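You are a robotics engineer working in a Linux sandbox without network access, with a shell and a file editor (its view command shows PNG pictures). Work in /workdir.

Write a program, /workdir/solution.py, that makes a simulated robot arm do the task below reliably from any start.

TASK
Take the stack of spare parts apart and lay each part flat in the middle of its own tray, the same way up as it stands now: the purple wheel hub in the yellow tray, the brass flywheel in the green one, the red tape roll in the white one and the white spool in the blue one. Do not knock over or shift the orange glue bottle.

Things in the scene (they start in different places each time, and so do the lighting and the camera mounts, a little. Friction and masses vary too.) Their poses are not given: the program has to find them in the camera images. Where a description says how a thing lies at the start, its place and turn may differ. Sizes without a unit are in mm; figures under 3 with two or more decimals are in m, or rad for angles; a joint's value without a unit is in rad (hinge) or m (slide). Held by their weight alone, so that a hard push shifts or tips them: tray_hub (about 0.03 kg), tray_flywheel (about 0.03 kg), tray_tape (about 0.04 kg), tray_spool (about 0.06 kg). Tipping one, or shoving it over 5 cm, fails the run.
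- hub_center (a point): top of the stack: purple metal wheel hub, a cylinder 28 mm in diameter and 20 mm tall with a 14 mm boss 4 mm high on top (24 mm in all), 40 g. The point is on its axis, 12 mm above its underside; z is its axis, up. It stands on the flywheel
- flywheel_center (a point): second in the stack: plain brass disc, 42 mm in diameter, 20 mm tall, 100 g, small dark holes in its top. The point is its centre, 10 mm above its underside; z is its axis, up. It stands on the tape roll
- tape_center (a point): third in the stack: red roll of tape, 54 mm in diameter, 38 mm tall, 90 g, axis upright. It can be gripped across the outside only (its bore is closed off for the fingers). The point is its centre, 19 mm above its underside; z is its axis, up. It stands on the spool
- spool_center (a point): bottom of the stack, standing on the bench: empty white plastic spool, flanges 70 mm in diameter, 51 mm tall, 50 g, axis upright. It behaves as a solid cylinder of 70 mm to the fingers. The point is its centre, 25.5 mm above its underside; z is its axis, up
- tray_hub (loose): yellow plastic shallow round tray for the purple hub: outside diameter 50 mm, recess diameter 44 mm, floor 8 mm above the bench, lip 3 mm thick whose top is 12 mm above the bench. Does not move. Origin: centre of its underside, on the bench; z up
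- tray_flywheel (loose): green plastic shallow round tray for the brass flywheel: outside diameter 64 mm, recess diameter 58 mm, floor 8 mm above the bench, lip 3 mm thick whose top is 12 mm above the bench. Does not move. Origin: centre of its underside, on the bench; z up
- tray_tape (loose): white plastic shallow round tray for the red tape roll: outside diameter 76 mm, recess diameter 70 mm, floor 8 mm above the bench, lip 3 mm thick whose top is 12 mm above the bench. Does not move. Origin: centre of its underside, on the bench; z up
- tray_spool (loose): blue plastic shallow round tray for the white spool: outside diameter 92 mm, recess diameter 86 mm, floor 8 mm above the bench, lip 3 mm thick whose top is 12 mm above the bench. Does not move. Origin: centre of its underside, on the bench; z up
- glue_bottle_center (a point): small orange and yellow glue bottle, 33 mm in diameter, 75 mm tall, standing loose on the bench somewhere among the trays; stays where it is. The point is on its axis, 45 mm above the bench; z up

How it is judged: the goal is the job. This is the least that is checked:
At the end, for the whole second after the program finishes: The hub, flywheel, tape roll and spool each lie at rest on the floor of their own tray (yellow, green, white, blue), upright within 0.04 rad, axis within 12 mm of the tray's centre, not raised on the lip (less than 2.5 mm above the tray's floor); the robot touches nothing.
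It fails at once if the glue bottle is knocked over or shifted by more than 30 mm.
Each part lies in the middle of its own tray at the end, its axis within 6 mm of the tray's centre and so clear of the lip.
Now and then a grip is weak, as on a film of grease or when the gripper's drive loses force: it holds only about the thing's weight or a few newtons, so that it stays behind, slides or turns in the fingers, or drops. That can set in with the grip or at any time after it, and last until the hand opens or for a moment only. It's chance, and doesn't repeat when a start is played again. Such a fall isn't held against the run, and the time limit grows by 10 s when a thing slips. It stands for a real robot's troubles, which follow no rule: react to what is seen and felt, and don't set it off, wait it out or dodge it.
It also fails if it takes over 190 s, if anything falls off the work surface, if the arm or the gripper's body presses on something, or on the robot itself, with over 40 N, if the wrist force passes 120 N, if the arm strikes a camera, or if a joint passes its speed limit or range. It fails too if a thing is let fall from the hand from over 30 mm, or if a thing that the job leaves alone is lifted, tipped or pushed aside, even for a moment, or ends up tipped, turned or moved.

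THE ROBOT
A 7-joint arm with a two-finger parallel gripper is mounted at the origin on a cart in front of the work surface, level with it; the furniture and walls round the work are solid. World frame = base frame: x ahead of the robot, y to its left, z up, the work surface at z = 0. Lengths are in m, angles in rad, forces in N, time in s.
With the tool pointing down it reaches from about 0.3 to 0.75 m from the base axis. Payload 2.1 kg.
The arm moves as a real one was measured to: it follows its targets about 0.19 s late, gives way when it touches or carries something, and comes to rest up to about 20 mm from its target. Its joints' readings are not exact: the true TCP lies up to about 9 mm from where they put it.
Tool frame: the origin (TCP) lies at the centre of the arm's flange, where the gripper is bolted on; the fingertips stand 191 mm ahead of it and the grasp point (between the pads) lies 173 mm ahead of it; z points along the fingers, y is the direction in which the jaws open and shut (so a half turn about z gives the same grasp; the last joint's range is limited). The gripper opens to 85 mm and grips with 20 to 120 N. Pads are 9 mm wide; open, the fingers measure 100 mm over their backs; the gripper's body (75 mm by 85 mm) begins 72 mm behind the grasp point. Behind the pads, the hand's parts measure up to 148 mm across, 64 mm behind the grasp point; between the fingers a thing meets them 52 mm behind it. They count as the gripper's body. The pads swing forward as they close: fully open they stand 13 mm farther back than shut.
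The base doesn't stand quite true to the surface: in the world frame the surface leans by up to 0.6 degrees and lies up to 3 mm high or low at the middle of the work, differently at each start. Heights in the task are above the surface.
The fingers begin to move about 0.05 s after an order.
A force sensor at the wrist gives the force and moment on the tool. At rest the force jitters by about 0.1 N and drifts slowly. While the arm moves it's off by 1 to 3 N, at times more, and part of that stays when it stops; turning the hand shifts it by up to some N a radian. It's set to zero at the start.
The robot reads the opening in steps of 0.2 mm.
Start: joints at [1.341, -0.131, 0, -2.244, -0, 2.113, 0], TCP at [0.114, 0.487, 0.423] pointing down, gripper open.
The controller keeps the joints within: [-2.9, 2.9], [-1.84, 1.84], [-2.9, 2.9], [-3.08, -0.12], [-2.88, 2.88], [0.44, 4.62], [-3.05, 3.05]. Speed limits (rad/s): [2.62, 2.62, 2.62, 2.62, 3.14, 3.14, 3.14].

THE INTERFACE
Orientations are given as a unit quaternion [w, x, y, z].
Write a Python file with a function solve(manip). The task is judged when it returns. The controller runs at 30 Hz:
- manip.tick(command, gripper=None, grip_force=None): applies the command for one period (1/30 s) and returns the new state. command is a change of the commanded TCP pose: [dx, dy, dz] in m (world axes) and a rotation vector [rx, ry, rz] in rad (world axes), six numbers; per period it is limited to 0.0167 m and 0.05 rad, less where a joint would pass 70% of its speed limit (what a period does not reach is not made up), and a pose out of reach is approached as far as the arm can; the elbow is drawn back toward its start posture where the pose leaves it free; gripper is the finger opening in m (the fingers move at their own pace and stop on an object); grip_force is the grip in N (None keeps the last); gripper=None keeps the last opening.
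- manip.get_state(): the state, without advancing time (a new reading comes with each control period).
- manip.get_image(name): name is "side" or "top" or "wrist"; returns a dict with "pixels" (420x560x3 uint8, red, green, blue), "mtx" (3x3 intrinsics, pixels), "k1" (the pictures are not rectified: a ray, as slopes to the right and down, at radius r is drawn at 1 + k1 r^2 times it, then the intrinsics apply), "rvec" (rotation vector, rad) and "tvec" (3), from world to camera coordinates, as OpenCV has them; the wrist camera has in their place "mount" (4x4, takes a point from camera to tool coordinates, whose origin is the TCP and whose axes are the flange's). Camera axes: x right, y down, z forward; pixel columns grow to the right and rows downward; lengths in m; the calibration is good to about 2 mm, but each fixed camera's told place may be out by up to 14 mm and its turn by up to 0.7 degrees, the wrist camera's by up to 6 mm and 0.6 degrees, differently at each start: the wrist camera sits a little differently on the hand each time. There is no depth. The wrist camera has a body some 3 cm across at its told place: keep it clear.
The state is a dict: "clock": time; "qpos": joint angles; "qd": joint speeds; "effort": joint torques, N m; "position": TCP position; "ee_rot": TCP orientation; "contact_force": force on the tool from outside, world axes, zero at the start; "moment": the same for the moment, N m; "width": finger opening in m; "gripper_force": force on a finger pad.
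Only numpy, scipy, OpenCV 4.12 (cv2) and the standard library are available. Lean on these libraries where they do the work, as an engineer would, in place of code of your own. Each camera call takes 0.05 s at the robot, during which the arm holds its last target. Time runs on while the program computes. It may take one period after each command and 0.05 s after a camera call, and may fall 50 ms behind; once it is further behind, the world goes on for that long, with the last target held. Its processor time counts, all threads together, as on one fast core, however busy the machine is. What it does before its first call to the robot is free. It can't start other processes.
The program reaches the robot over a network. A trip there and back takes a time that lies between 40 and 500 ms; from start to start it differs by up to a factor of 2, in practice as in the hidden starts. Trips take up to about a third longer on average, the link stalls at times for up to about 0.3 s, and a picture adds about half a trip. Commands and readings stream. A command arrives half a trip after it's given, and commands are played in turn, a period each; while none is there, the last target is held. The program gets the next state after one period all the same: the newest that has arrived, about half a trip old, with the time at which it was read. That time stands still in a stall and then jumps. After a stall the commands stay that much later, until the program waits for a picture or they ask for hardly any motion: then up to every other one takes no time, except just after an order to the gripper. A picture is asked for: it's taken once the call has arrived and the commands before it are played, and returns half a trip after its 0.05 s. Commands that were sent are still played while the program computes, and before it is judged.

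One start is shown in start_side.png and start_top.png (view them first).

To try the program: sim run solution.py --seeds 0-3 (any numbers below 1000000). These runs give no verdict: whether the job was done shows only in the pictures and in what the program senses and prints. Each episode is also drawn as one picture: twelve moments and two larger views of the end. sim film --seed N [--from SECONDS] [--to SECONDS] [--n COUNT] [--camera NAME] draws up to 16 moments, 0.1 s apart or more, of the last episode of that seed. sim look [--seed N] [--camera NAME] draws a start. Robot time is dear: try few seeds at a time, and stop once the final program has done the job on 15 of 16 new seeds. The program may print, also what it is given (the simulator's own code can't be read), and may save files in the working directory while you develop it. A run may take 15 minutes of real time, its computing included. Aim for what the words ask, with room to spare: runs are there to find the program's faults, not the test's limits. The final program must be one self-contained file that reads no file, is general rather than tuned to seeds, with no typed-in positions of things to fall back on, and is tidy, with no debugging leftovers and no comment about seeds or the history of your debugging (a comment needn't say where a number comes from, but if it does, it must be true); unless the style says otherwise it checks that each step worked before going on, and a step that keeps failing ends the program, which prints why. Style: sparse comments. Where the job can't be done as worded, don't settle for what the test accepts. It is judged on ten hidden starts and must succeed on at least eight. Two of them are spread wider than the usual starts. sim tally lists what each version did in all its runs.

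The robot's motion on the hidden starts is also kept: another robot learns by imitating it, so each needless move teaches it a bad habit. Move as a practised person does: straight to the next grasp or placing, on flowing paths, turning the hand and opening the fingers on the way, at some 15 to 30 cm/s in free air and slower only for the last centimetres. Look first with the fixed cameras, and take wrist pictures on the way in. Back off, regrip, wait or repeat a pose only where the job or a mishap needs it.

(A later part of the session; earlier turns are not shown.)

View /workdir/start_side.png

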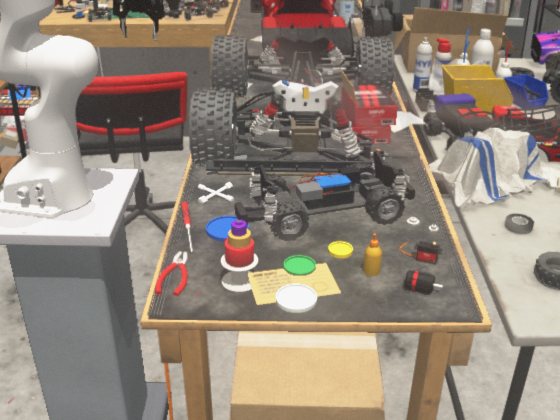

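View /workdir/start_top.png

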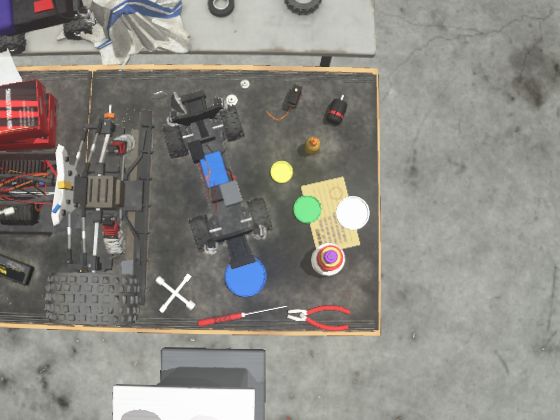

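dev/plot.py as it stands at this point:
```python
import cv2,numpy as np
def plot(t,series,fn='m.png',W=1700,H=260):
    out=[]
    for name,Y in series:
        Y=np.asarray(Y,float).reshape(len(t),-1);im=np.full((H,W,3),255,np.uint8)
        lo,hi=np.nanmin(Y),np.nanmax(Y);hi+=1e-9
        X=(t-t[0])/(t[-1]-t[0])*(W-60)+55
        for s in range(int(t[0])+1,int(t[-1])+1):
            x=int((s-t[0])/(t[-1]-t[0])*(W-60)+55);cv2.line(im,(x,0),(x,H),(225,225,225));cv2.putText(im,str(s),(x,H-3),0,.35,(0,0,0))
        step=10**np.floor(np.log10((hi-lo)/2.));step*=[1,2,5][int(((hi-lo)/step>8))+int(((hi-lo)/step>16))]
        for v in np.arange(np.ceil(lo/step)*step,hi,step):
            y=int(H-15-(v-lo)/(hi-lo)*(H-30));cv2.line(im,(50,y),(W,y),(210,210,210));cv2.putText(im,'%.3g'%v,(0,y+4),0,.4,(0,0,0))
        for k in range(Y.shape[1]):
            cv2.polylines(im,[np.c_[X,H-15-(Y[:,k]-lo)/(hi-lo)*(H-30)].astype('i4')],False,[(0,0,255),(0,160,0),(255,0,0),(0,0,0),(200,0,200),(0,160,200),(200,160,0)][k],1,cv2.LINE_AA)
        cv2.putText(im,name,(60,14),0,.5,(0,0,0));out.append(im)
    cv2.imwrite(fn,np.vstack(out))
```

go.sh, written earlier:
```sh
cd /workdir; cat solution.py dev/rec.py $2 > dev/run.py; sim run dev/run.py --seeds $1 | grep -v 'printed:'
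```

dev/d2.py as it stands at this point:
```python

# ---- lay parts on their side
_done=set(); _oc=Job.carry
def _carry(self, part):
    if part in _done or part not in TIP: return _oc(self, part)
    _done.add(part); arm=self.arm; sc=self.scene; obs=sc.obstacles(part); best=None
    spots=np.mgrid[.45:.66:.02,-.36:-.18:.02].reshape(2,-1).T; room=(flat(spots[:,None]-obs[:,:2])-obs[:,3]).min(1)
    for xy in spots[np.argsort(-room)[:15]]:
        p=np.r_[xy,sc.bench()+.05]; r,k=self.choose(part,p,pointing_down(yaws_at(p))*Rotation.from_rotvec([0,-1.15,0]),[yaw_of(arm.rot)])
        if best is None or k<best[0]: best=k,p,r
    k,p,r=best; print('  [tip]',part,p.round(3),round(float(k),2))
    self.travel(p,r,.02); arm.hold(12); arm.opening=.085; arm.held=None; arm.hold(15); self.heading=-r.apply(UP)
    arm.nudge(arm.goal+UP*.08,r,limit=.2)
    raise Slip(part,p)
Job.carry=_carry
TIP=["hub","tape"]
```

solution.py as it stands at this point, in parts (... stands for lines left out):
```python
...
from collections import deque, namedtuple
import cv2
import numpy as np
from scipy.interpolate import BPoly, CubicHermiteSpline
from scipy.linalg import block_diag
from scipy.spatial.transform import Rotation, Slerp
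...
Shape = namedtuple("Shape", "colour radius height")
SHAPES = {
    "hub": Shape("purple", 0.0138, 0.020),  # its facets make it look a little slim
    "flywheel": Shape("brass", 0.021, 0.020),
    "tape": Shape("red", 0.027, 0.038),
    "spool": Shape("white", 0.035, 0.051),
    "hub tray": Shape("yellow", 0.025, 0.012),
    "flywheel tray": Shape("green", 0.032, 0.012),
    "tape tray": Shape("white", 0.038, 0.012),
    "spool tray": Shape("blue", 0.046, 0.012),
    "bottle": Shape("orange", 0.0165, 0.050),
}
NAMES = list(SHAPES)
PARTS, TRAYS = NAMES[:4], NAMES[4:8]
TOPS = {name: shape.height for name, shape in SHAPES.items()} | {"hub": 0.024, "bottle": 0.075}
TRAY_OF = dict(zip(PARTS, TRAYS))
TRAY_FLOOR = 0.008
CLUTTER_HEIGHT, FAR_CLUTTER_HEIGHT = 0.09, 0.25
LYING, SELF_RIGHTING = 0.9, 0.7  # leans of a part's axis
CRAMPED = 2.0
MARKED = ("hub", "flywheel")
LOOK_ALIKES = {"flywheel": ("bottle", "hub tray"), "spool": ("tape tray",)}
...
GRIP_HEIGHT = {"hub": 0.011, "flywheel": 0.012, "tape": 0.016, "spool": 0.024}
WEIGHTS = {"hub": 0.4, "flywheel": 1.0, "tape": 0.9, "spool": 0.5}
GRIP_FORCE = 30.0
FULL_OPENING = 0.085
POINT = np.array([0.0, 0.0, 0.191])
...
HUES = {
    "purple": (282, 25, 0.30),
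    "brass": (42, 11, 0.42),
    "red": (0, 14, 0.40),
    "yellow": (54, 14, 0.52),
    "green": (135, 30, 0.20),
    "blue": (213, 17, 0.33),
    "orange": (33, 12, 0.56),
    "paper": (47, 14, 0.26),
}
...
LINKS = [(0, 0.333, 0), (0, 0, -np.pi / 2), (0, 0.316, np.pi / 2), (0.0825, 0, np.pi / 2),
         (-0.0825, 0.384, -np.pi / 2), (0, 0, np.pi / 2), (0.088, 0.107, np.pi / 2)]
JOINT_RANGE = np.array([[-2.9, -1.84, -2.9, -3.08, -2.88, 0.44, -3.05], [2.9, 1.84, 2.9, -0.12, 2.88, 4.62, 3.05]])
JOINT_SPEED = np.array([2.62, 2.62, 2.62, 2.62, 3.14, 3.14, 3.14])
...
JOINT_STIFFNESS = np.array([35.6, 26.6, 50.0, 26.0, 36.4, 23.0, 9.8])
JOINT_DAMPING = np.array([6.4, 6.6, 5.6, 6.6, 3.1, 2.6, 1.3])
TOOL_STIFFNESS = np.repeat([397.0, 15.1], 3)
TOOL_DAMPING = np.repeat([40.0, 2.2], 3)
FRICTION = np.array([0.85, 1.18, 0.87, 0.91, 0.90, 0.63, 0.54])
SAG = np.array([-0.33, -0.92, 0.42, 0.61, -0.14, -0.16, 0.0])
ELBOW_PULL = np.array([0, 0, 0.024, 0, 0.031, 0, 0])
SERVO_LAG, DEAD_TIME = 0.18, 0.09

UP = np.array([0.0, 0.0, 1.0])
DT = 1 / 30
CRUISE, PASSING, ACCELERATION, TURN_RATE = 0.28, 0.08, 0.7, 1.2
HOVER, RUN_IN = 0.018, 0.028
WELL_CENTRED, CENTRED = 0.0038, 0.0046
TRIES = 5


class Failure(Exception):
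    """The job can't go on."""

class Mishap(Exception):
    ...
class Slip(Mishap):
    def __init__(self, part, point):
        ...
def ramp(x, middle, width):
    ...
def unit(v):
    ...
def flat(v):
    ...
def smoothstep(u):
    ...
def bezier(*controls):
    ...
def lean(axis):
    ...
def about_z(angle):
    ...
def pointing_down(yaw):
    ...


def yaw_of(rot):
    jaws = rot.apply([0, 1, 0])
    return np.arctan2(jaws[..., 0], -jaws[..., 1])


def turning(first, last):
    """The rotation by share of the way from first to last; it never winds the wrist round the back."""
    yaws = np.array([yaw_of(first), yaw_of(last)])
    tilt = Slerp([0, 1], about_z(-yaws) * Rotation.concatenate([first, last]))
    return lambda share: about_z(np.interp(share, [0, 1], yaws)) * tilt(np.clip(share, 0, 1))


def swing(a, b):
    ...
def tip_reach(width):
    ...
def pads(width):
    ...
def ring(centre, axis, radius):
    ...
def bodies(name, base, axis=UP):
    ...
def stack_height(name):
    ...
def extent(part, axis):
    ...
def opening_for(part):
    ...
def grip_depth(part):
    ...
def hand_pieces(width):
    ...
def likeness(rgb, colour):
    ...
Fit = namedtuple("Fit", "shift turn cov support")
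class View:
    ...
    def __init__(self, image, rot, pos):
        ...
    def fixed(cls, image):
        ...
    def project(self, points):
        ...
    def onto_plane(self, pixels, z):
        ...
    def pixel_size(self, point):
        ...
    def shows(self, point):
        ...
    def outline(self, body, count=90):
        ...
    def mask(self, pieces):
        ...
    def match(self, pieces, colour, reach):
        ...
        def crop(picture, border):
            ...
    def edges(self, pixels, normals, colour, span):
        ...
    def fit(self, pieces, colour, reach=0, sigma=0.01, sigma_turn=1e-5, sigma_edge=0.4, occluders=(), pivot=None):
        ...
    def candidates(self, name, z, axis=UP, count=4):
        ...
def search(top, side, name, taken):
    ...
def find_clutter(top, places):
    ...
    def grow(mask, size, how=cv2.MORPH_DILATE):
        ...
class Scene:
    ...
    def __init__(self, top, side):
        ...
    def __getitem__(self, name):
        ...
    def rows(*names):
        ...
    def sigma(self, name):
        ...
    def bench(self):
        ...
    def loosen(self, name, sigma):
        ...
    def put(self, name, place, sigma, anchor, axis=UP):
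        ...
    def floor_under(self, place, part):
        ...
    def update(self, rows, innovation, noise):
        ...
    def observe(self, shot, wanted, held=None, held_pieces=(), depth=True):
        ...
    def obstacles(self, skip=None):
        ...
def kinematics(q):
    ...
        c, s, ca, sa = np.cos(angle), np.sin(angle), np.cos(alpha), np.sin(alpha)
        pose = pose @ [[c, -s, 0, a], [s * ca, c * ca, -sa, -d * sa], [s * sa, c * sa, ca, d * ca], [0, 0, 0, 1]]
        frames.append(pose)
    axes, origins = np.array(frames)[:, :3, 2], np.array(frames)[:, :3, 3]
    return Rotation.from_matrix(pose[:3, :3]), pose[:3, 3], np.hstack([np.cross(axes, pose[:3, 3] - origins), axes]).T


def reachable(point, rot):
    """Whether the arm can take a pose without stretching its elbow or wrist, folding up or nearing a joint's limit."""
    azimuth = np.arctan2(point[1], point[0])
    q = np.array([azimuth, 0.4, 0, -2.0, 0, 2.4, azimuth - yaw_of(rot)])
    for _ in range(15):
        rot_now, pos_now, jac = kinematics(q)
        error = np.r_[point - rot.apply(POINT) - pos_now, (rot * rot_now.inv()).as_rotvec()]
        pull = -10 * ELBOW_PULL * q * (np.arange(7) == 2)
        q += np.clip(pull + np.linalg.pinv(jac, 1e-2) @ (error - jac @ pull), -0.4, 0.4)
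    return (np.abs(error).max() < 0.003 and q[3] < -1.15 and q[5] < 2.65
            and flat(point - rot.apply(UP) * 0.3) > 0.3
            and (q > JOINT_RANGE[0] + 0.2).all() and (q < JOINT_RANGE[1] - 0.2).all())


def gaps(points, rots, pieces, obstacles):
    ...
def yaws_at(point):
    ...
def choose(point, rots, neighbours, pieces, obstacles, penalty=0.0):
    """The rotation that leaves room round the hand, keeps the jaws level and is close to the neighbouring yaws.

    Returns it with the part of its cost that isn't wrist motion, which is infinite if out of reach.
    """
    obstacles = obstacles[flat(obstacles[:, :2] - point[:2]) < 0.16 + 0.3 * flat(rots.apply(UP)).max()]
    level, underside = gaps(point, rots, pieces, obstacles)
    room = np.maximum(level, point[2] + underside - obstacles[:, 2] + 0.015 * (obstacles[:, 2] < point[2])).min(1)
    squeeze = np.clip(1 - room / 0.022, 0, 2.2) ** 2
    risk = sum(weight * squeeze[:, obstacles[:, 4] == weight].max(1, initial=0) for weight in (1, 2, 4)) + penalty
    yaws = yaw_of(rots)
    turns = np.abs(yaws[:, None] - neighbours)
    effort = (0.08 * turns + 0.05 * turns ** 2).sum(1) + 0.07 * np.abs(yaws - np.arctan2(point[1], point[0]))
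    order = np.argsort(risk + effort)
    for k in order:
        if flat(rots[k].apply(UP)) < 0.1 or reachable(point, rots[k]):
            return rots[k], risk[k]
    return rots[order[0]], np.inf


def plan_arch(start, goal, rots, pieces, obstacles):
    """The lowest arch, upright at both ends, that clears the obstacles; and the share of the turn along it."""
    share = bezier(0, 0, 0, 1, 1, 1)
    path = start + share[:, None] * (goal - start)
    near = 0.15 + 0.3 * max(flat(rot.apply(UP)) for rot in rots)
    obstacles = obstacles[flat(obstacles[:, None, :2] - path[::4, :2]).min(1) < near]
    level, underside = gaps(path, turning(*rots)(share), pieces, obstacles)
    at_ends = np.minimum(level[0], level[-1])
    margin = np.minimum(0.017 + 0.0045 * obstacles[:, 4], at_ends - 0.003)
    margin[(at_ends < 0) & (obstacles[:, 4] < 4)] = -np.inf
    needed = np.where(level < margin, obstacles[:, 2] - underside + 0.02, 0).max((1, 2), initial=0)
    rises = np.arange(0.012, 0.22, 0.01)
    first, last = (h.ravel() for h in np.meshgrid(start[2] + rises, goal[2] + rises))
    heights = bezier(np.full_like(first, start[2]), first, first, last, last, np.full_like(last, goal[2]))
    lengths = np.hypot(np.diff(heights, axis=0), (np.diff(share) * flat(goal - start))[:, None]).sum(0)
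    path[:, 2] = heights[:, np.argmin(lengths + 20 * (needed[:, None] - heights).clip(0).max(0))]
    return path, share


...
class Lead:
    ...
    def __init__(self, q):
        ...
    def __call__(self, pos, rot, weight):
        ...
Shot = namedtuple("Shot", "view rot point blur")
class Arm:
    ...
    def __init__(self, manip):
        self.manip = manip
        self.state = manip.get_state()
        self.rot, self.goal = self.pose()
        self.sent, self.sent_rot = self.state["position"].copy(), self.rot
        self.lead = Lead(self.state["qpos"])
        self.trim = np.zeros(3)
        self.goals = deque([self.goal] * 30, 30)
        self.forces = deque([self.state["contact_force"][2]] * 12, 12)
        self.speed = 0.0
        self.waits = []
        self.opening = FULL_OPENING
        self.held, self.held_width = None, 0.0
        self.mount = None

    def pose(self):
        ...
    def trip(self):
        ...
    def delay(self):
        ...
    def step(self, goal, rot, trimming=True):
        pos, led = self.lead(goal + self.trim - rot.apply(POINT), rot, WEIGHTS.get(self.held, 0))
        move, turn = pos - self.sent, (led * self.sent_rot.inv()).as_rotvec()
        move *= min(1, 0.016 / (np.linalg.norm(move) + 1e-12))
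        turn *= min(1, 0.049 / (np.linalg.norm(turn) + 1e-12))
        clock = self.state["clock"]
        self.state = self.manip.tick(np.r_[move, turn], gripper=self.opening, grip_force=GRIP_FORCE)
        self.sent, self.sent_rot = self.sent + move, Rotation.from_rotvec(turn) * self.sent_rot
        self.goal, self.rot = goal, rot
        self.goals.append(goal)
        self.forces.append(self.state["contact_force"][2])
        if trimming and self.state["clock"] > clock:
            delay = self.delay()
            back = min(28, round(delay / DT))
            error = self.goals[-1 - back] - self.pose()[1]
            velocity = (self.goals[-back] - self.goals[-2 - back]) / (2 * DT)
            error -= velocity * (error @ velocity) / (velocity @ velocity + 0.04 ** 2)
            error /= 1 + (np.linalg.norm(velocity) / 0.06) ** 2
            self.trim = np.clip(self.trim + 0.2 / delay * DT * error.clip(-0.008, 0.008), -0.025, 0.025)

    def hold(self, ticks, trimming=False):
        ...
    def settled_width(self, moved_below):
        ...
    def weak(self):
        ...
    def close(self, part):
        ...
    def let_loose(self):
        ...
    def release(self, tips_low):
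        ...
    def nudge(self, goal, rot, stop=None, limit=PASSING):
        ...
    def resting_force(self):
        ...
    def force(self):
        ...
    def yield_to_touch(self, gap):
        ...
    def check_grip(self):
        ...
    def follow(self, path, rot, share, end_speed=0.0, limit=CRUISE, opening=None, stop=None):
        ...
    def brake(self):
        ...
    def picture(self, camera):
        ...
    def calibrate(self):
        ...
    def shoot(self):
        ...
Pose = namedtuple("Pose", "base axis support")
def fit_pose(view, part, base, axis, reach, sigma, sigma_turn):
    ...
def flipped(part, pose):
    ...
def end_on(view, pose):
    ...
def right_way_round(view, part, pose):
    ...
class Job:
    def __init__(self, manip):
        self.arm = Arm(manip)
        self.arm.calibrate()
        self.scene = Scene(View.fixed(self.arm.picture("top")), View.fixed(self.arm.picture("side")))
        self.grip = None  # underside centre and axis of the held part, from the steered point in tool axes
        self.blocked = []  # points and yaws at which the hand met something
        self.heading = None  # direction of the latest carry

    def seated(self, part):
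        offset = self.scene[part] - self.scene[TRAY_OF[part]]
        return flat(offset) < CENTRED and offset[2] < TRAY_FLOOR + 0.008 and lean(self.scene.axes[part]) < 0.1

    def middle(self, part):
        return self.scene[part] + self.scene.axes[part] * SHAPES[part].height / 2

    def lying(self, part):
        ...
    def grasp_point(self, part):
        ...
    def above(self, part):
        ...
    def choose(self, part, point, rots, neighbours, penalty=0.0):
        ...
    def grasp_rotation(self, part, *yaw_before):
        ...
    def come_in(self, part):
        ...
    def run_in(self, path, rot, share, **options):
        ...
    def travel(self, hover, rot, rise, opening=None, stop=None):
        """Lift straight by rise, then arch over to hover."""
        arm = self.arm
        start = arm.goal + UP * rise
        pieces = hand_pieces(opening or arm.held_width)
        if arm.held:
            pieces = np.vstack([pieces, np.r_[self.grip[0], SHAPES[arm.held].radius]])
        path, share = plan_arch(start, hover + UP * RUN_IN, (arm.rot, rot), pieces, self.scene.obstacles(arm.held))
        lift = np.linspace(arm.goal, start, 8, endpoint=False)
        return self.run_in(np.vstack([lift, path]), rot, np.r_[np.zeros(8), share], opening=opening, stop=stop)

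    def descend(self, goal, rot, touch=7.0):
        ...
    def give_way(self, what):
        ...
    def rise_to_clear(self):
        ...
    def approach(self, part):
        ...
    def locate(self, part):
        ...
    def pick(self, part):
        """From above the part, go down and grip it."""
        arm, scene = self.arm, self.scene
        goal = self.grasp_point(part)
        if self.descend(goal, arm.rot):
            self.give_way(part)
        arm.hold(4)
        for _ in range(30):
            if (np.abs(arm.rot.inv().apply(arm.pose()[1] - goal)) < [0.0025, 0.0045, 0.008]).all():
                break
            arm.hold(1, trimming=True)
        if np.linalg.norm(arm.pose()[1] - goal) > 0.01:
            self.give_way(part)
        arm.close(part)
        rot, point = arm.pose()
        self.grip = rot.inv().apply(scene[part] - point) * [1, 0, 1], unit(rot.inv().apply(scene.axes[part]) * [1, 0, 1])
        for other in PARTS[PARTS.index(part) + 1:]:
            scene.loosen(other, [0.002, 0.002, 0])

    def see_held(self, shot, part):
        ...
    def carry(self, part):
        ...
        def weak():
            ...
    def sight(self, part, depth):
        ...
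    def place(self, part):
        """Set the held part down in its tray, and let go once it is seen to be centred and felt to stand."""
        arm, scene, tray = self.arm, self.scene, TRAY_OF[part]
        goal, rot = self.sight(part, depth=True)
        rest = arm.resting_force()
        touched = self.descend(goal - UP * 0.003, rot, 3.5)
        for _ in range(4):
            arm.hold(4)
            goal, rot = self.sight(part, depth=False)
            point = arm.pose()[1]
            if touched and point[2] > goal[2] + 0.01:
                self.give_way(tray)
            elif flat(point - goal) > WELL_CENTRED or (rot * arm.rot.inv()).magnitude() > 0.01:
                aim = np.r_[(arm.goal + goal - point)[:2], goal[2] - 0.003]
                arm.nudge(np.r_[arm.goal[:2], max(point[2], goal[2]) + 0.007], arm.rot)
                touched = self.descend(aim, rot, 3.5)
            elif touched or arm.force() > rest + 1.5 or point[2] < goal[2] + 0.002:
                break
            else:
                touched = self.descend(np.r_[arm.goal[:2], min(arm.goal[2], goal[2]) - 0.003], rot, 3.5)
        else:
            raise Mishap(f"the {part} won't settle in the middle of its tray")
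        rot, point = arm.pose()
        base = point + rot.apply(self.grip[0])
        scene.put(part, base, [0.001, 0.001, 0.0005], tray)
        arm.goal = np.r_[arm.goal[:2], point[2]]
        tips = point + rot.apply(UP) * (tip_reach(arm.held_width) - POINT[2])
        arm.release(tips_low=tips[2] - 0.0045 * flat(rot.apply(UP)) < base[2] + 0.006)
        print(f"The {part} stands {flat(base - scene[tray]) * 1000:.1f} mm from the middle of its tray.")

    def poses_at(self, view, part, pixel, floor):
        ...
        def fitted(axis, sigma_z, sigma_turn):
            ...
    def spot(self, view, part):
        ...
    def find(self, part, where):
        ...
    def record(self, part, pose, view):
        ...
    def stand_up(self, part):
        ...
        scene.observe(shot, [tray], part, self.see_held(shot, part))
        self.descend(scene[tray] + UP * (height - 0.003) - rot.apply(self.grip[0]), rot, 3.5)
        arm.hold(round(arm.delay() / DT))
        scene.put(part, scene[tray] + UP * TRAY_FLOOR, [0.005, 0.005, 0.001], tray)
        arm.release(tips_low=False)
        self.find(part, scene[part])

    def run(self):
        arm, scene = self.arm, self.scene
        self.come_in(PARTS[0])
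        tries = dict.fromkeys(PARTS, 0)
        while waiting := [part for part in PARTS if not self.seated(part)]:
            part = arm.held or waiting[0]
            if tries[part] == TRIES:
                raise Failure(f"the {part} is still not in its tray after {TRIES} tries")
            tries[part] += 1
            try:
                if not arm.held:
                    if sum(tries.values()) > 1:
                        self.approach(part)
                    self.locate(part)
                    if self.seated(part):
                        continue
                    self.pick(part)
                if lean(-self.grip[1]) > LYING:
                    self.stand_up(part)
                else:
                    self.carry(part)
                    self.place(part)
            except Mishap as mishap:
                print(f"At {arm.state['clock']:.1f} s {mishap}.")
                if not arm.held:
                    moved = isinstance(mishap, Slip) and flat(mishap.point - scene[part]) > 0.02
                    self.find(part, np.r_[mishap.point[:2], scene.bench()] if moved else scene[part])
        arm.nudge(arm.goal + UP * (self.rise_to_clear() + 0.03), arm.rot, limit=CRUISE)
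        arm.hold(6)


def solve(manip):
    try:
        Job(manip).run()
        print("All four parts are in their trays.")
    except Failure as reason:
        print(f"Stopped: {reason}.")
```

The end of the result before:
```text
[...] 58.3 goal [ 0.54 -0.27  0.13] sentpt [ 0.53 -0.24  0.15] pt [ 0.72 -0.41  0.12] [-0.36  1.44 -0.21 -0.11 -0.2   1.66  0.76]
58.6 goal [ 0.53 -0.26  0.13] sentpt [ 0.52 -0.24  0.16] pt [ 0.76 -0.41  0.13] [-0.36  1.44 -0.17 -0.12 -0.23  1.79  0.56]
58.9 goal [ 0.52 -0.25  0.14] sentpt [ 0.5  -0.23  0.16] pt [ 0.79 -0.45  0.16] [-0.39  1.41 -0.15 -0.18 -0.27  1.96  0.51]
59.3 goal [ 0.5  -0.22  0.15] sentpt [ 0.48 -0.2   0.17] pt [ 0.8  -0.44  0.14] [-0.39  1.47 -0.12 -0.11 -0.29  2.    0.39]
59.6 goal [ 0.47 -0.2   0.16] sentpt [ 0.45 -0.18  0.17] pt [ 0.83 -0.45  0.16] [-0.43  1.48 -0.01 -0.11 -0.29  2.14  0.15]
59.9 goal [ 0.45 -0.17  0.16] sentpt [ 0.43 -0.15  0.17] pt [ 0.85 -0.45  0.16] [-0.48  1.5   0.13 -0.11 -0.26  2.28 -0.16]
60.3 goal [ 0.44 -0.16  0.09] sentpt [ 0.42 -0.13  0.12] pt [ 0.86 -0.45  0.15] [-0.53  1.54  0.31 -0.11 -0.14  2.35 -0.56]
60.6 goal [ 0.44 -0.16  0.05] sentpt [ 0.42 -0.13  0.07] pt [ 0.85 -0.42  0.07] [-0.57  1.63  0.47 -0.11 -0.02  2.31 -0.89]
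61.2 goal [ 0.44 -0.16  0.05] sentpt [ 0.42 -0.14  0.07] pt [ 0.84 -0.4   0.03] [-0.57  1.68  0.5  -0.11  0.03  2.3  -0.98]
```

```bash
cd /workdir && python3 - <<'E'
s=open('solution.py').read()
def rep(a,b):
    global s
    assert s.count(a)==1,(s.count(a),a)
    s=s.replace(a,b)
rep('''def reachable(point, rot):''','''def short_of_stretch(flange, rot, most):
    """Draw a flange position in until the wrist is at most so far from the shoulder."""
    ahead = rot.apply(UP)
    arm = flange - LINKS[6][1] * ahead - LINKS[0][1] * UP
    span = np.hypot(arm @ ahead, np.linalg.norm(np.cross(arm, ahead)) - LINKS[6][0])
    return flange - unit(arm) * max(0, span - most)


def reachable(point, rot):''')
rep('''        pos, led = self.lead(goal + self.trim - rot.apply(POINT), rot, WEIGHTS.get(self.held, 0))
        move, turn = pos - self.sent, (led''','''        wanted = short_of_stretch(goal + self.trim - rot.apply(POINT), rot, 0.711)
        pos, led = self.lead(wanted, rot, WEIGHTS.get(self.held, 0))
        move, turn = short_of_stretch(pos, led, 0.716) - self.sent, (led''')
rep('''        if trimming and self.state["clock"] > clock:
            delay = self.delay()
            back = min(28, round(delay / DT))
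            error = self.goals[-1 - back] - self.pose()[1]
''','''        if trimming and self.state["clock"] > clock:
            delay, point = self.delay(), self.pose()[1]
            if np.linalg.norm(self.goals - point, axis=1).min() > 0.08:
                raise Failure("the arm does not follow its commands")
            back = min(28, round(delay / DT))
            error = self.goals[-1 - back] - point
''')
rep('deque([self.goal] * 30, 30)','deque([self.goal] * 60, 60)')
rep('''        """Lift straight by rise, then arch over to hover."""
        arm = self.arm
        start = arm.goal + UP * rise
''','''        """Lift straight by rise, then arch over to hover. The hand is tilted only on the spot."""
        arm = self.arm
        if tilted(arm.rot):
            arm.nudge(arm.goal + UP * (rise + 0.02), pointing_down(yaw_of(arm.rot)))
            rise = 0.002
        if tilted(rot):
            self.travel(hover + UP * 0.02, pointing_down(yaw_of(rot)), rise, opening)
            arm.nudge(hover, rot)
            arm.hold(6, trimming=True)
            return False
        start = arm.goal + UP * rise
''')
rep('''def turning(first, last):''','''def tilted(rot):
    return flat(rot.apply(UP)) > 0.25


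def turning(first, last):''')
rep('''        if flat(rots[k].apply(UP)) < 0.1 or reachable''','''        if not tilted(rots[k]) or reachable''')
rep('''    near = 0.15 + 0.3 * max(flat(rot.apply(UP)) for rot in rots)
    obstacles = obstacles[flat(obstacles[:, None, :2] - path[::4, :2]).min(1) < near]
''','''    obstacles = obstacles[flat(obstacles[:, None, :2] - path[::4, :2]).min(1) < 0.16]
''')
open('solution.py','w').write(s)
E
sed -i 's/TIP=\["hub","tape"\]/TIP=["hub","tape"]/' dev/d2.py; bash dev/go.sh 14-15 dev/d2.py
```

```text
seed 14: ran (72.96 s, 2.88 s of it while the program computed)
  peaks (forces smoothed over 0.04 s; joint_speed as a share of its limit): {'wrist_N': 10.67, 'joint_speed': 0.48}
      [tip] hub [ 0.53  -0.26   0.052] 3.41
    At 13.0 s the hub slipped in the fingers.
    The hub stands 0.9 mm from the middle of its tray.
    The flywheel stands 2.6 mm from the middle of its tray.
      [tip] tape [ 0.65  -0.2    0.053] 0.08
    At 47.0 s the tape slipped in the fingers.
    The tape's ends look alike; taking it to have toppled forward.
    The tape stands 1.7 mm from the middle of its tray.
    The spool stands 1.1 mm from the middle of its tray.
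    All four parts are in their trays.
    log 2231082
seed 15: ran (75.41 s, 2.53 s of it while the program computed)
  peaks (forces smoothed over 0.04 s; joint_speed as a share of its limit): {'wrist_N': 16.19, 'joint_speed': 0.49}
      [tip] hub [ 0.65 -0.34  0.05] 0.0
    At 12.7 s the hub slipped in the fingers.
    The hub stands 1.2 mm from the middle of its tray.
    The flywheel stands 1.1 mm from the middle of its tray.
      [tip] tape [ 0.65  -0.34   0.048] 0.0
    At 47.3 s the tape slipped in the fingers.
    The tape's ends look alike; taking it to have toppled forward.
    The tape stands 0.6 mm from the middle of its tray.
    The spool stands 2.2 mm from the middle of its tray.
    All four parts are in their trays.
    log 2111967
seed 14 drawn, picture: /workdir/pics/film_43_14.png
seed 15 drawn, picture: /workdir/pics/film_43_15.png
2 run
```

View /workdir/pics/film_43_14.png

```bash
cd /workdir && cat dev/ends.py; python3 -m pyflakes solution.py 2>&1 | head; awk 'length>120{print FILENAME": "FNR}' solution.py; wc -l solution.py
```

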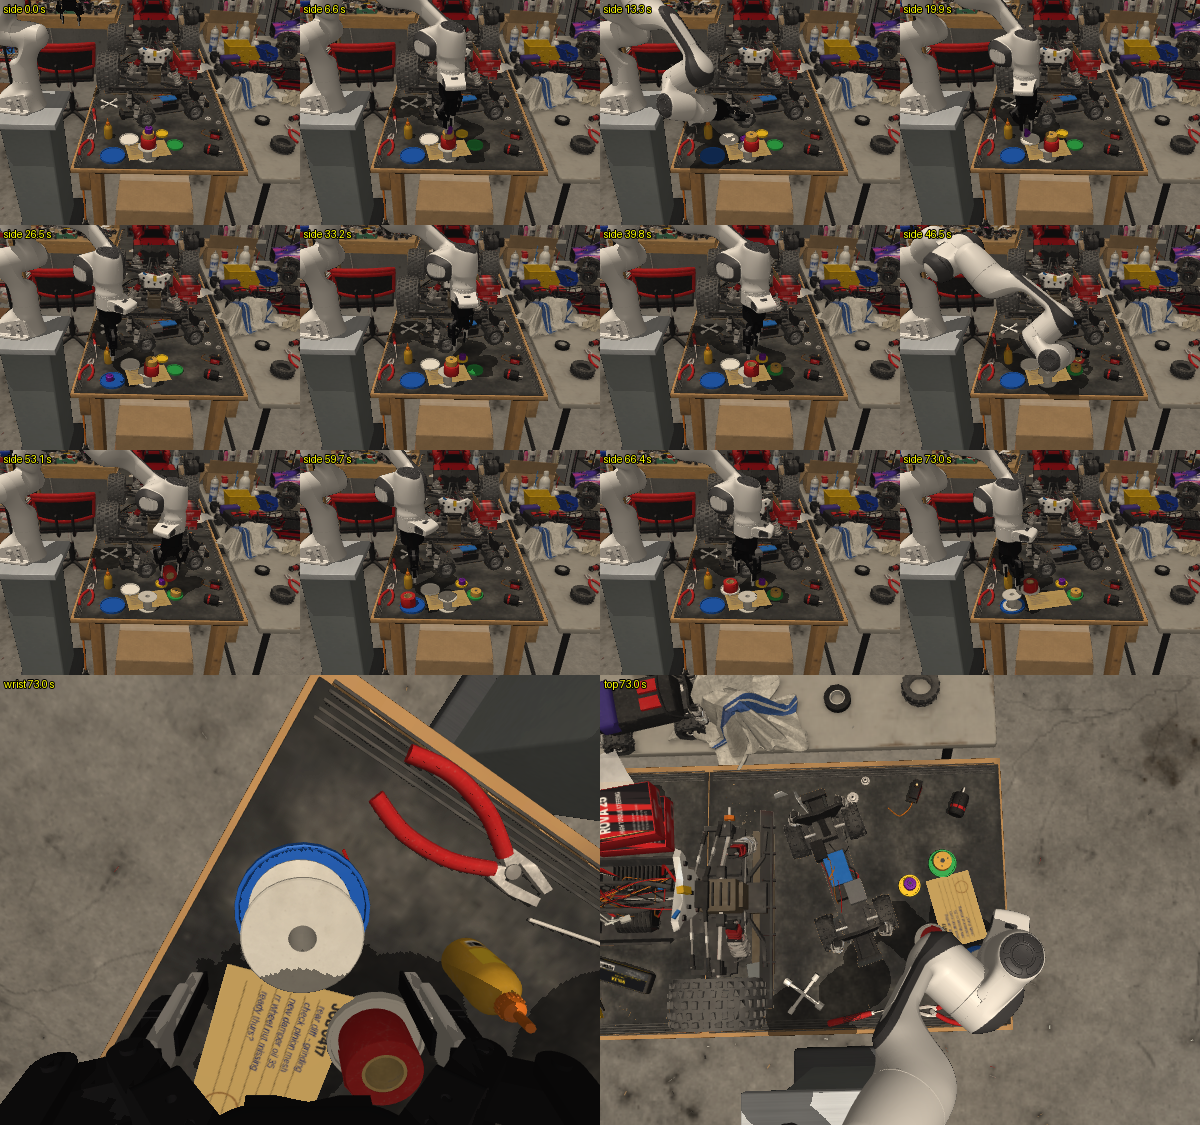

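```text
import cv2,sys,numpy as np
T=[]
for f in sys.argv[1:]:
    I=cv2.imread(f);a=cv2.resize(I[675:,:600],(400,300));b=cv2.resize(I[675+90:675+350,600+190:600+450],(300,300),interpolation=cv2.INTER_CUBIC);t=np.hstack([a,b]);cv2.putText(t,f[5:-4],(100,14),0,.5,(0,255,255));T.append(t)
while len(T)%3:T.append(T[0]*0)
cv2.imwrite('m3.png',np.vstack([np.hstack(T[i:i+3]) for i in range(0,len(T),3)]))
solution.py: 980
1202 solution.py
```

```bash
cd /workdir && python3 - <<'E'
s=open('solution.py').read()
def rep(a,b):
    global s
    assert s.count(a)==1,(s.count(a),a)
    s=s.replace(a,b)
def cut(a,b,new):
    global s
    i=s.index(a);j=s.index(b,i);s=s[:i]+new+s[j:]
rep('0.0038, 0.0046','0.0038, 0.005')
rep('''        self.grip = rot.inv().apply(scene[part] - point) * [1, 0, 1], unit(rot.inv().apply(scene.axes[part]) * [1, 0, 1])
''','''        base, axis = rot.inv().apply([scene[part] - point, scene.axes[part]]) * [1, 0, 1]  # the jaws centre it
        self.grip = base, unit(axis)
''')
rep('''    return (np.abs(error).max() < 0.003 and q[3] < -1.15 and q[5] < 2.65
            and flat(point - rot.apply(UP) * 0.3) > 0.3
            and (q > JOINT_RANGE[0] + 0.2).all() and (q < JOINT_RANGE[1] - 0.2).all())
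''','''    within = (q > JOINT_RANGE[0] + 0.2).all() and (q < JOINT_RANGE[1] - 0.2).all()
    bent = q[3] < -1.15 and q[5] < 2.65
    return np.abs(error).max() < 0.003 and within and bent and flat(point - rot.apply(UP) * 0.3) > 0.3
''')
rep('''    def seated(self, part):
        offset = self.scene[part] - self.scene[TRAY_OF[part]]
''','''    def offset(self, part):
        return self.scene[part] - self.scene[TRAY_OF[part]]

    def seated(self, part):
        offset = self.offset(part)
''')
rep('{flat(base - scene[tray]) * 1000:.1f}','{flat(self.offset(part)) * 1000:.1f}')
cut('    def run(self):','def solve(','''    def attempt(self, part, already_above):
        if not self.arm.held:
            if not already_above:
                self.approach(part)
            self.locate(part)
            if self.seated(part):
                return
            self.pick(part)
        if lean(-self.grip[1]) > LYING:
            self.stand_up(part)
        else:
            self.carry(part)
            self.place(part)

    def withdraw(self, part):
        """Rise clear of the last part and see whether it has stayed put."""
        arm = self.arm
        arm.nudge(arm.goal + UP * (self.rise_to_clear() + 0.03), arm.rot, limit=CRUISE)
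        arm.hold(6)
        self.scene.loosen(part, [0.002, 0.002, 0])
        if part not in self.scene.observe(arm.shoot(), [part, TRAY_OF[part]], depth=False):
            raise Mishap(f"the {part} is not where it was set down")
        print(f"Let go, the {part} is {flat(self.offset(part)) * 1000:.1f} mm from the middle.")

    def run(self):
        arm, scene = self.arm, self.scene
        self.come_in(PARTS[0])
        tries = dict.fromkeys(PARTS, 0)
        while waiting := [part for part in PARTS if not self.seated(part)]:
            part = arm.held or waiting[0]
            if tries[part] == TRIES:
                raise Failure(f"the {part} is still not in its tray after {TRIES} tries")
            tries[part] += 1
            try:
                self.attempt(part, already_above=sum(tries.values()) == 1)
                if all(map(self.seated, PARTS)):
                    self.withdraw(part)
            except Mishap as mishap:
                print(f"At {arm.state['clock']:.1f} s {mishap}.")
                if not arm.held:
                    moved = isinstance(mishap, Slip) and flat(mishap.point - scene[part]) > 0.02
                    self.find(part, np.r_[mishap.point[:2], scene.bench()] if moved else scene[part])


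''')
open('solution.py','w').write(s)
E
python3 - <<'E'
import ast,re
s=open('/workdir/solution.py').read();t=ast.parse(s)
names=[n.name for n in ast.walk(t) if isinstance(n,(ast.FunctionDef,ast.ClassDef))]+[n.id for n in ast.walk(t) if isinstance(n,ast.Name) and isinstance(n.ctx,ast.Store)]+[n.attr for n in ast.walk(t) if isinstance(n,ast.Attribute) and isinstance(n.ctx,ast.Store)]
print([n for n in set(names) if len(re.findall(r'\b'+n+r'\b',s))<2])
for f in ast.walk(t):
    if isinstance(f,ast.FunctionDef):
        st={n.id for n in ast.walk(f) if isinstance(n,ast.Name) and isinstance(n.ctx,ast.Store)}|{a.arg for a in f.args.args};ld={n.id for n in ast.walk(f) if isinstance(n,ast.Name) and isinstance(n.ctx,ast.Load)}
        if st-ld-{'_','self'}: print(f.name,st-ld-{'_'})
E
cd /workdir; bash dev/go.sh 40-43
```

```text
['__call__', '__getitem__']
seed 40: ran (31.32 s, 0.52 s of it while the program computed)
  peaks (forces smoothed over 0.04 s; joint_speed as a share of its limit): {'wrist_N': 10.62, 'joint_speed': 0.38}
    The hub stands 1.4 mm from the middle of its tray.
    The flywheel stands 1.1 mm from the middle of its tray.
    The tape stands 1.4 mm from the middle of its tray.
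    The spool stands 1.1 mm from the middle of its tray.
    Let go, the spool is 1.6 mm from the middle.
    All four parts are in their trays.
    log 2134399
seed 41: ran (28.82 s, 0.29 s of it while the program computed)
  peaks (forces smoothed over 0.04 s; joint_speed as a share of its limit): {'wrist_N': 9.65, 'joint_speed': 0.41}
    The hub stands 1.2 mm from the middle of its tray.
    The flywheel stands 1.4 mm from the middle of its tray.
    The tape stands 0.6 mm from the middle of its tray.
    The spool stands 0.8 mm from the middle of its tray.
    Let go, the spool is 0.7 mm from the middle.
    All four parts are in their trays.
    log 2095973
seed 42: ran (31.23 s, 0.14 s of it while the program computed)
  peaks (forces smoothed over 0.04 s; joint_speed as a share of its limit): {'wrist_N': 10.54, 'joint_speed': 0.46}
    The hub stands 0.5 mm from the middle of its tray.
    The flywheel stands 2.2 mm from the middle of its tray.
    The tape stands 0.5 mm from the middle of its tray.
    The spool stands 1.4 mm from the middle of its tray.
    Let go, the spool is 1.5 mm from the middle.
    All four parts are in their trays.
    log 2074896
seed 43: ran (31.83 s, 0.17 s of it while the program computed)
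  peaks (forces smoothed over 0.04 s; joint_speed as a share of its limit): {'wrist_N': 11.2, 'joint_speed': 0.44}
    The hub stands 3.0 mm from the middle of its tray.
    The flywheel stands 2.8 mm from the middle of its tray.
    The tape stands 2.9 mm from the middle of its tray.
    The spool stands 2.8 mm from the middle of its tray.
    Let go, the spool is 2.3 mm from the middle.
    All four parts are in their trays.
    log 2167546
seed 40 drawn, picture: /workdir/pics/film_47_40.png
seed 41 drawn, picture: /workdir/pics/film_47_41.png
seed 42 drawn, picture: /workdir/pics/film_47_42.png
seed 43 drawn, picture: /workdir/pics/film_47_43.png
4 run
```

```bash
cd /workdir; python3 dev/ends.py pics/film_47_*; python3 dev/show.py 2167546 >/dev/null; python3 - <<'E'
import pickle,numpy as np
from solution import *
from plot import plot
P=[]
for k in (2134399,2095973,2074896,2167546):
    L=pickle.load(open(f'data/r_{k}.pkl','rb'));S=[x[5] for x in L['ticks']]
    y=yaw_of(Rotation.from_quat([s['ee_rot'] for s in S],scalar_first=True))
    print(k,'pics',len(L['pics']),'yaw at pics',np.round([y[min(p[4],len(y)-1)] for p in L['pics'][3:]],1), 'fits',len(L['fits']))
E
```

View /workdir/m3.png

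View /workdir/m.png

```text
Traceback (most recent call last):
  File "<stdin>", line 3, in <module>
ModuleNotFoundError: No module named 'plot'
```

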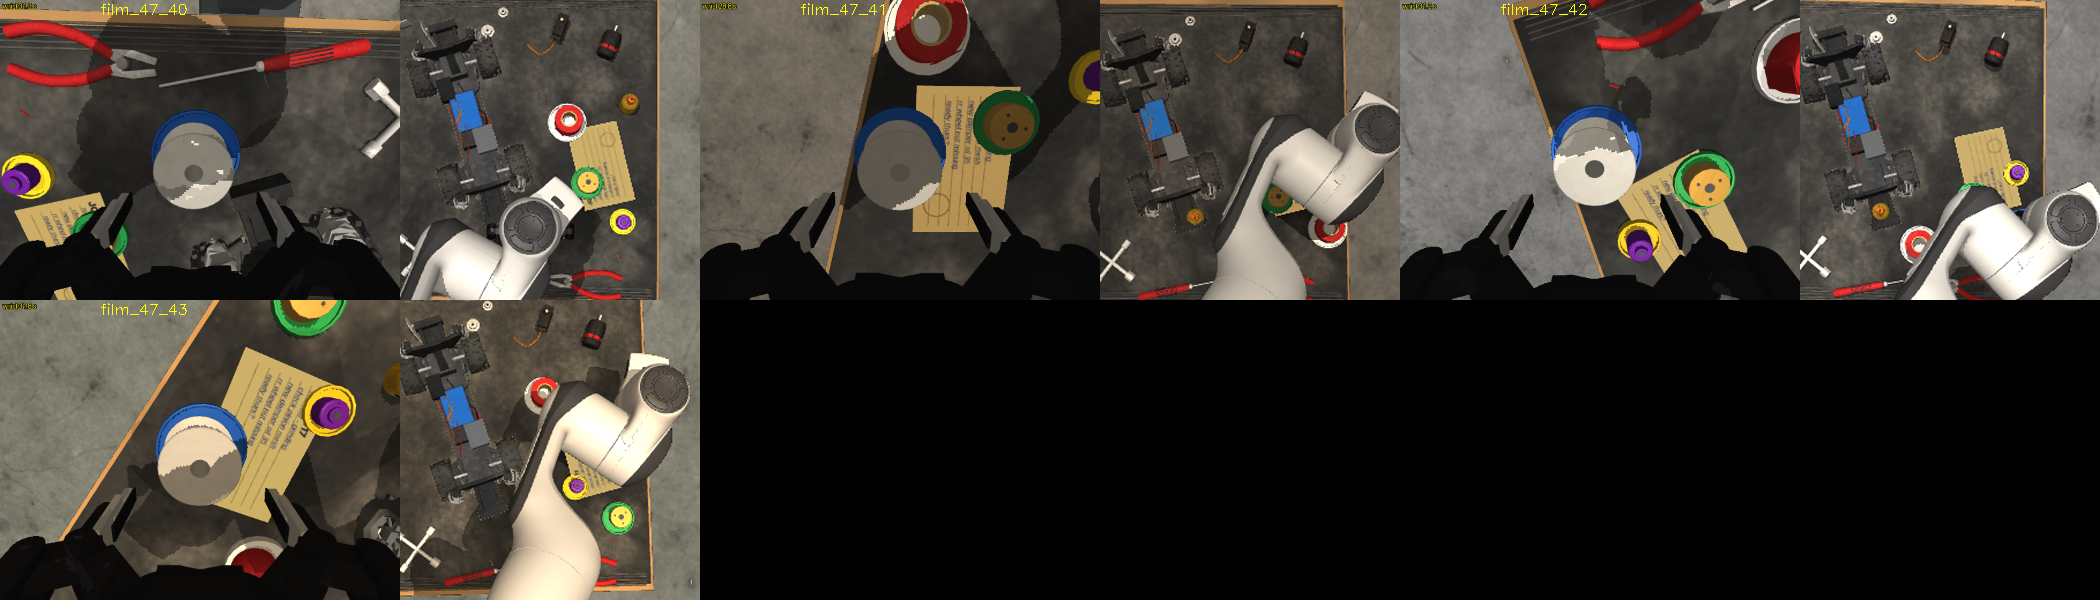

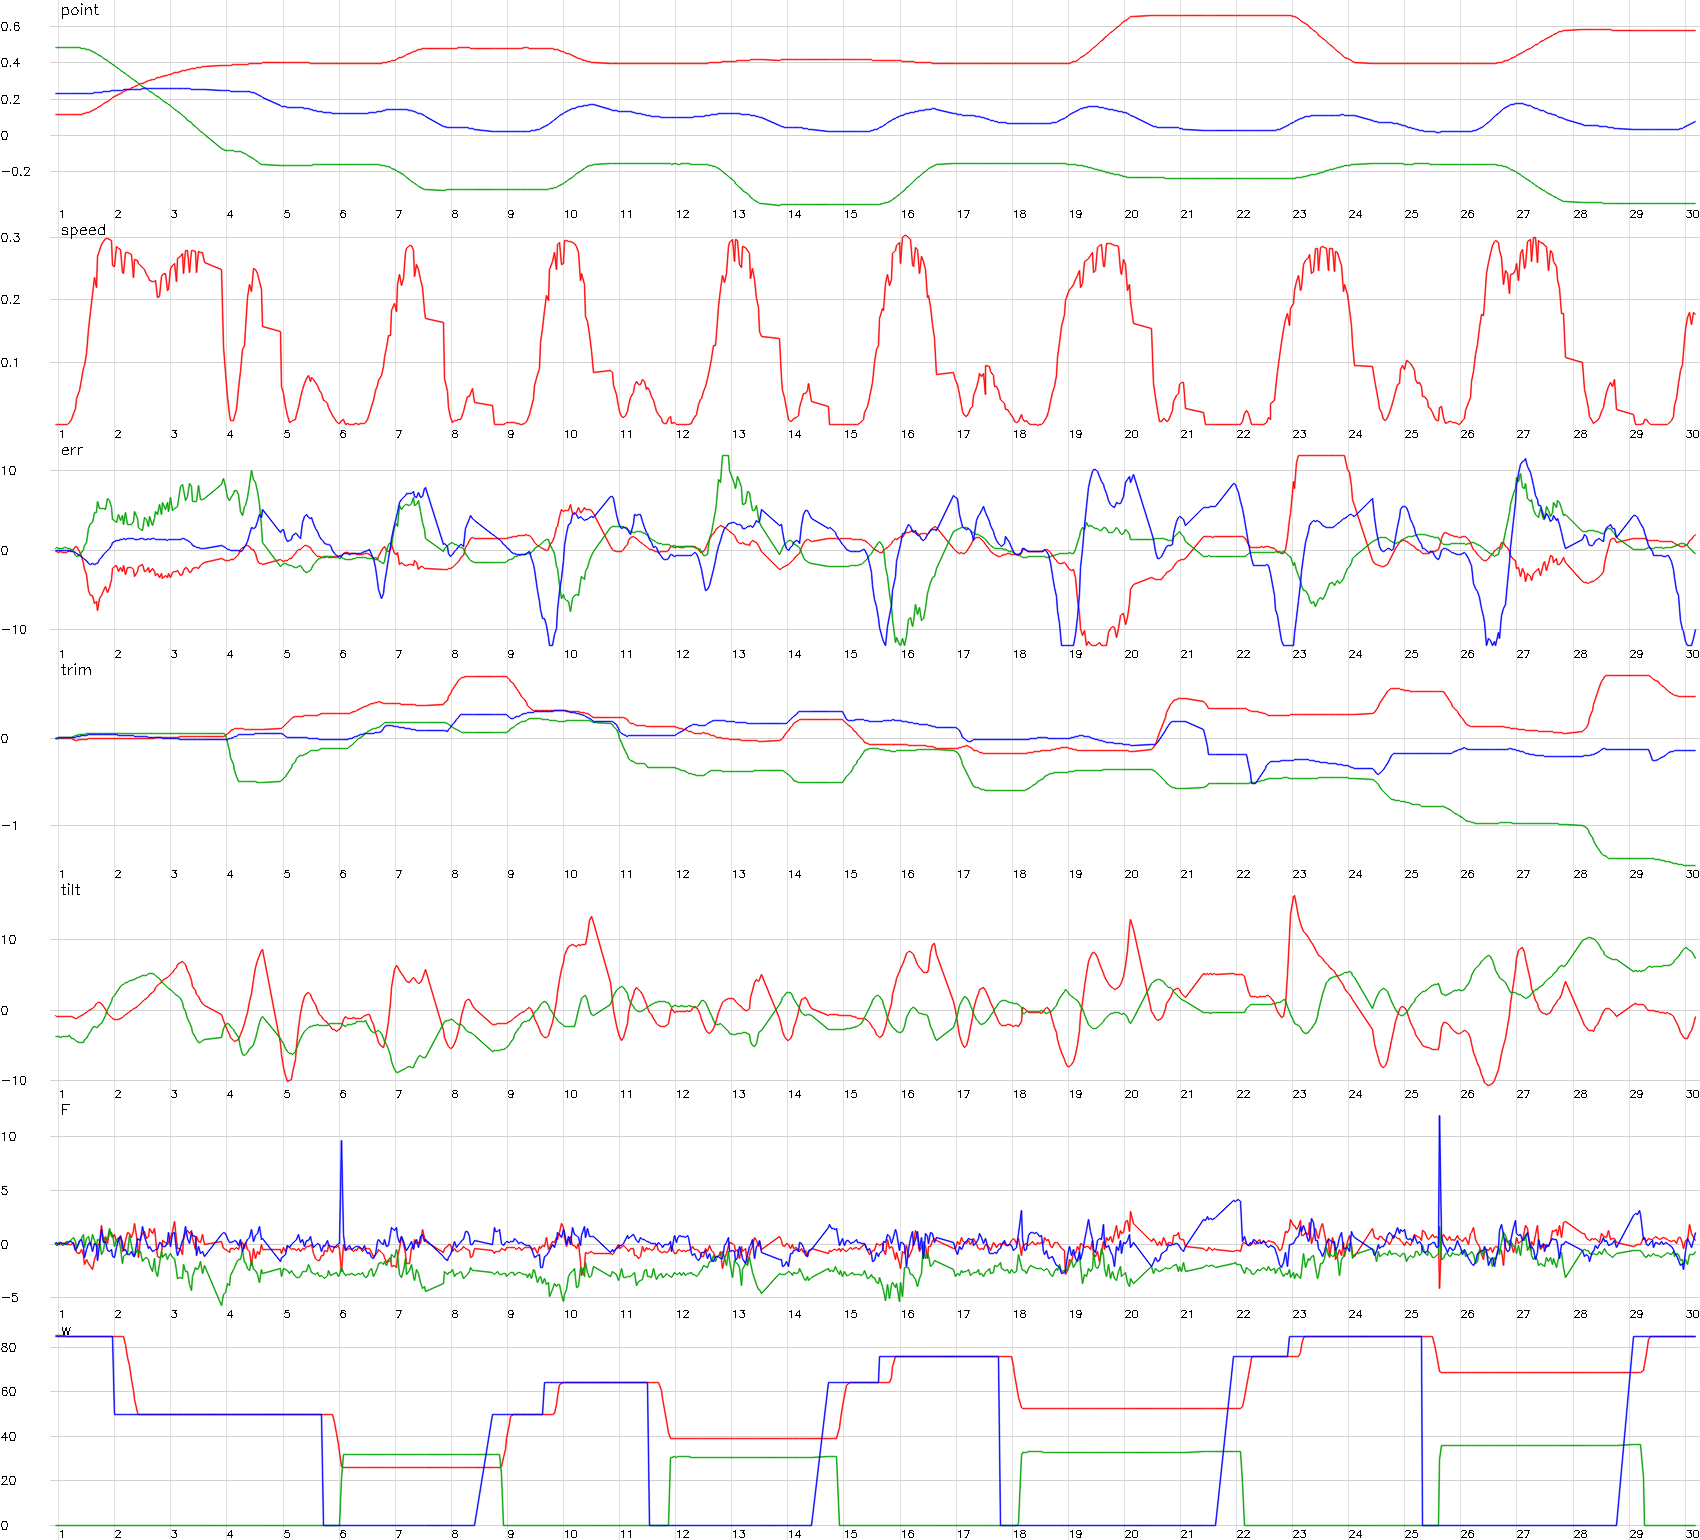

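```bash
cd /workdir; md5sum solution.py; sim run solution.py --seeds 100-105 | grep -v printed:
```

```text
fc366e3188123551fe99b83af1cb8eb0  solution.py
seed 100: ran (32.57 s, 0.51 s of it while the program computed)
  peaks (forces smoothed over 0.04 s; joint_speed as a share of its limit): {'wrist_N': 13.92, 'joint_speed': 0.34}
    The hub stands 1.7 mm from the middle of its tray.
    At 14.9 s the grip on the flywheel went weak and was taken afresh.
    The flywheel stands 1.0 mm from the middle of its tray.
    The tape stands 2.5 mm from the middle of its tray.
    The spool stands 0.6 mm from the middle of its tray.
    Let go, the spool is 0.8 mm from the middle.
    All four parts are in their trays.
seed 101: ran (33.47 s, 0.26 s of it while the program computed)
  peaks (forces smoothed over 0.04 s; joint_speed as a share of its limit): {'wrist_N': 9.77, 'joint_speed': 0.41}
    The hub stands 0.6 mm from the middle of its tray.
    The flywheel stands 0.8 mm from the middle of its tray.
    The tape stands 1.7 mm from the middle of its tray.
    The spool has moved in the fingers.
    The spool stands 1.0 mm from the middle of its tray.
    Let go, the spool is 1.3 mm from the middle.
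    All four parts are in their trays.
seed 102: ran (30.32 s, 0.18 s of it while the program computed)
  peaks (forces smoothed over 0.04 s; joint_speed as a share of its limit): {'wrist_N': 9.45, 'joint_speed': 0.45}
    The hub stands 1.6 mm from the middle of its tray.
    The flywheel stands 1.2 mm from the middle of its tray.
    The tape stands 1.2 mm from the middle of its tray.
    The spool stands 2.8 mm from the middle of its tray.
    Let go, the spool is 3.2 mm from the middle.
    All four parts are in their trays.
seed 103: ran (31.17 s, 0.28 s of it while the program computed)
  peaks (forces smoothed over 0.04 s; joint_speed as a share of its limit): {'wrist_N': 11.18, 'joint_speed': 0.46}
    The hub stands 1.6 mm from the middle of its tray.
    The flywheel stands 2.7 mm from the middle of its tray.
    The tape stands 1.1 mm from the middle of its tray.
    The spool stands 1.8 mm from the middle of its tray.
    Let go, the spool is 1.5 mm from the middle.
    All four parts are in their trays.
seed 104: ran (31.23 s, 0.19 s of it while the program computed)
  peaks (forces smoothed over 0.04 s; joint_speed as a share of its limit): {'wrist_N': 13.86, 'joint_speed': 0.33}
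    The hub stands 1.2 mm from the middle of its tray.
    The flywheel stands 0.8 mm from the middle of its tray.
    The tape stands 1.4 mm from the middle of its tray.
    The spool stands 3.6 mm from the middle of its tray.
    Let go, the spool is 3.0 mm from the middle.
    All four parts are in their trays.
seed 105: ran (32.57 s, 0.38 s of it while the program computed)
  peaks (forces smoothed over 0.04 s; joint_speed as a share of its limit): {'wrist_N': 10.81, 'joint_speed': 0.36}
    The hub stands 2.5 mm from the middle of its tray.
    The flywheel stands 2.7 mm from the middle of its tray.
    The tape stands 2.0 mm from the middle of its tray.
    The spool stands 1.3 mm from the middle of its tray.
    Let go, the spool is 1.9 mm from the middle.
    All four parts are in their trays.
seed 100 drawn, picture: /workdir/pics/film_53_100.png
seed 101 drawn, picture: /workdir/pics/film_53_101.png
seed 102 drawn, picture: /workdir/pics/film_53_102.png
seed 103 drawn, picture: /workdir/pics/film_53_103.png
seed 104 drawn, picture: /workdir/pics/film_53_104.png
seed 105 drawn, picture: /workdir/pics/film_53_105.png
6 run
```

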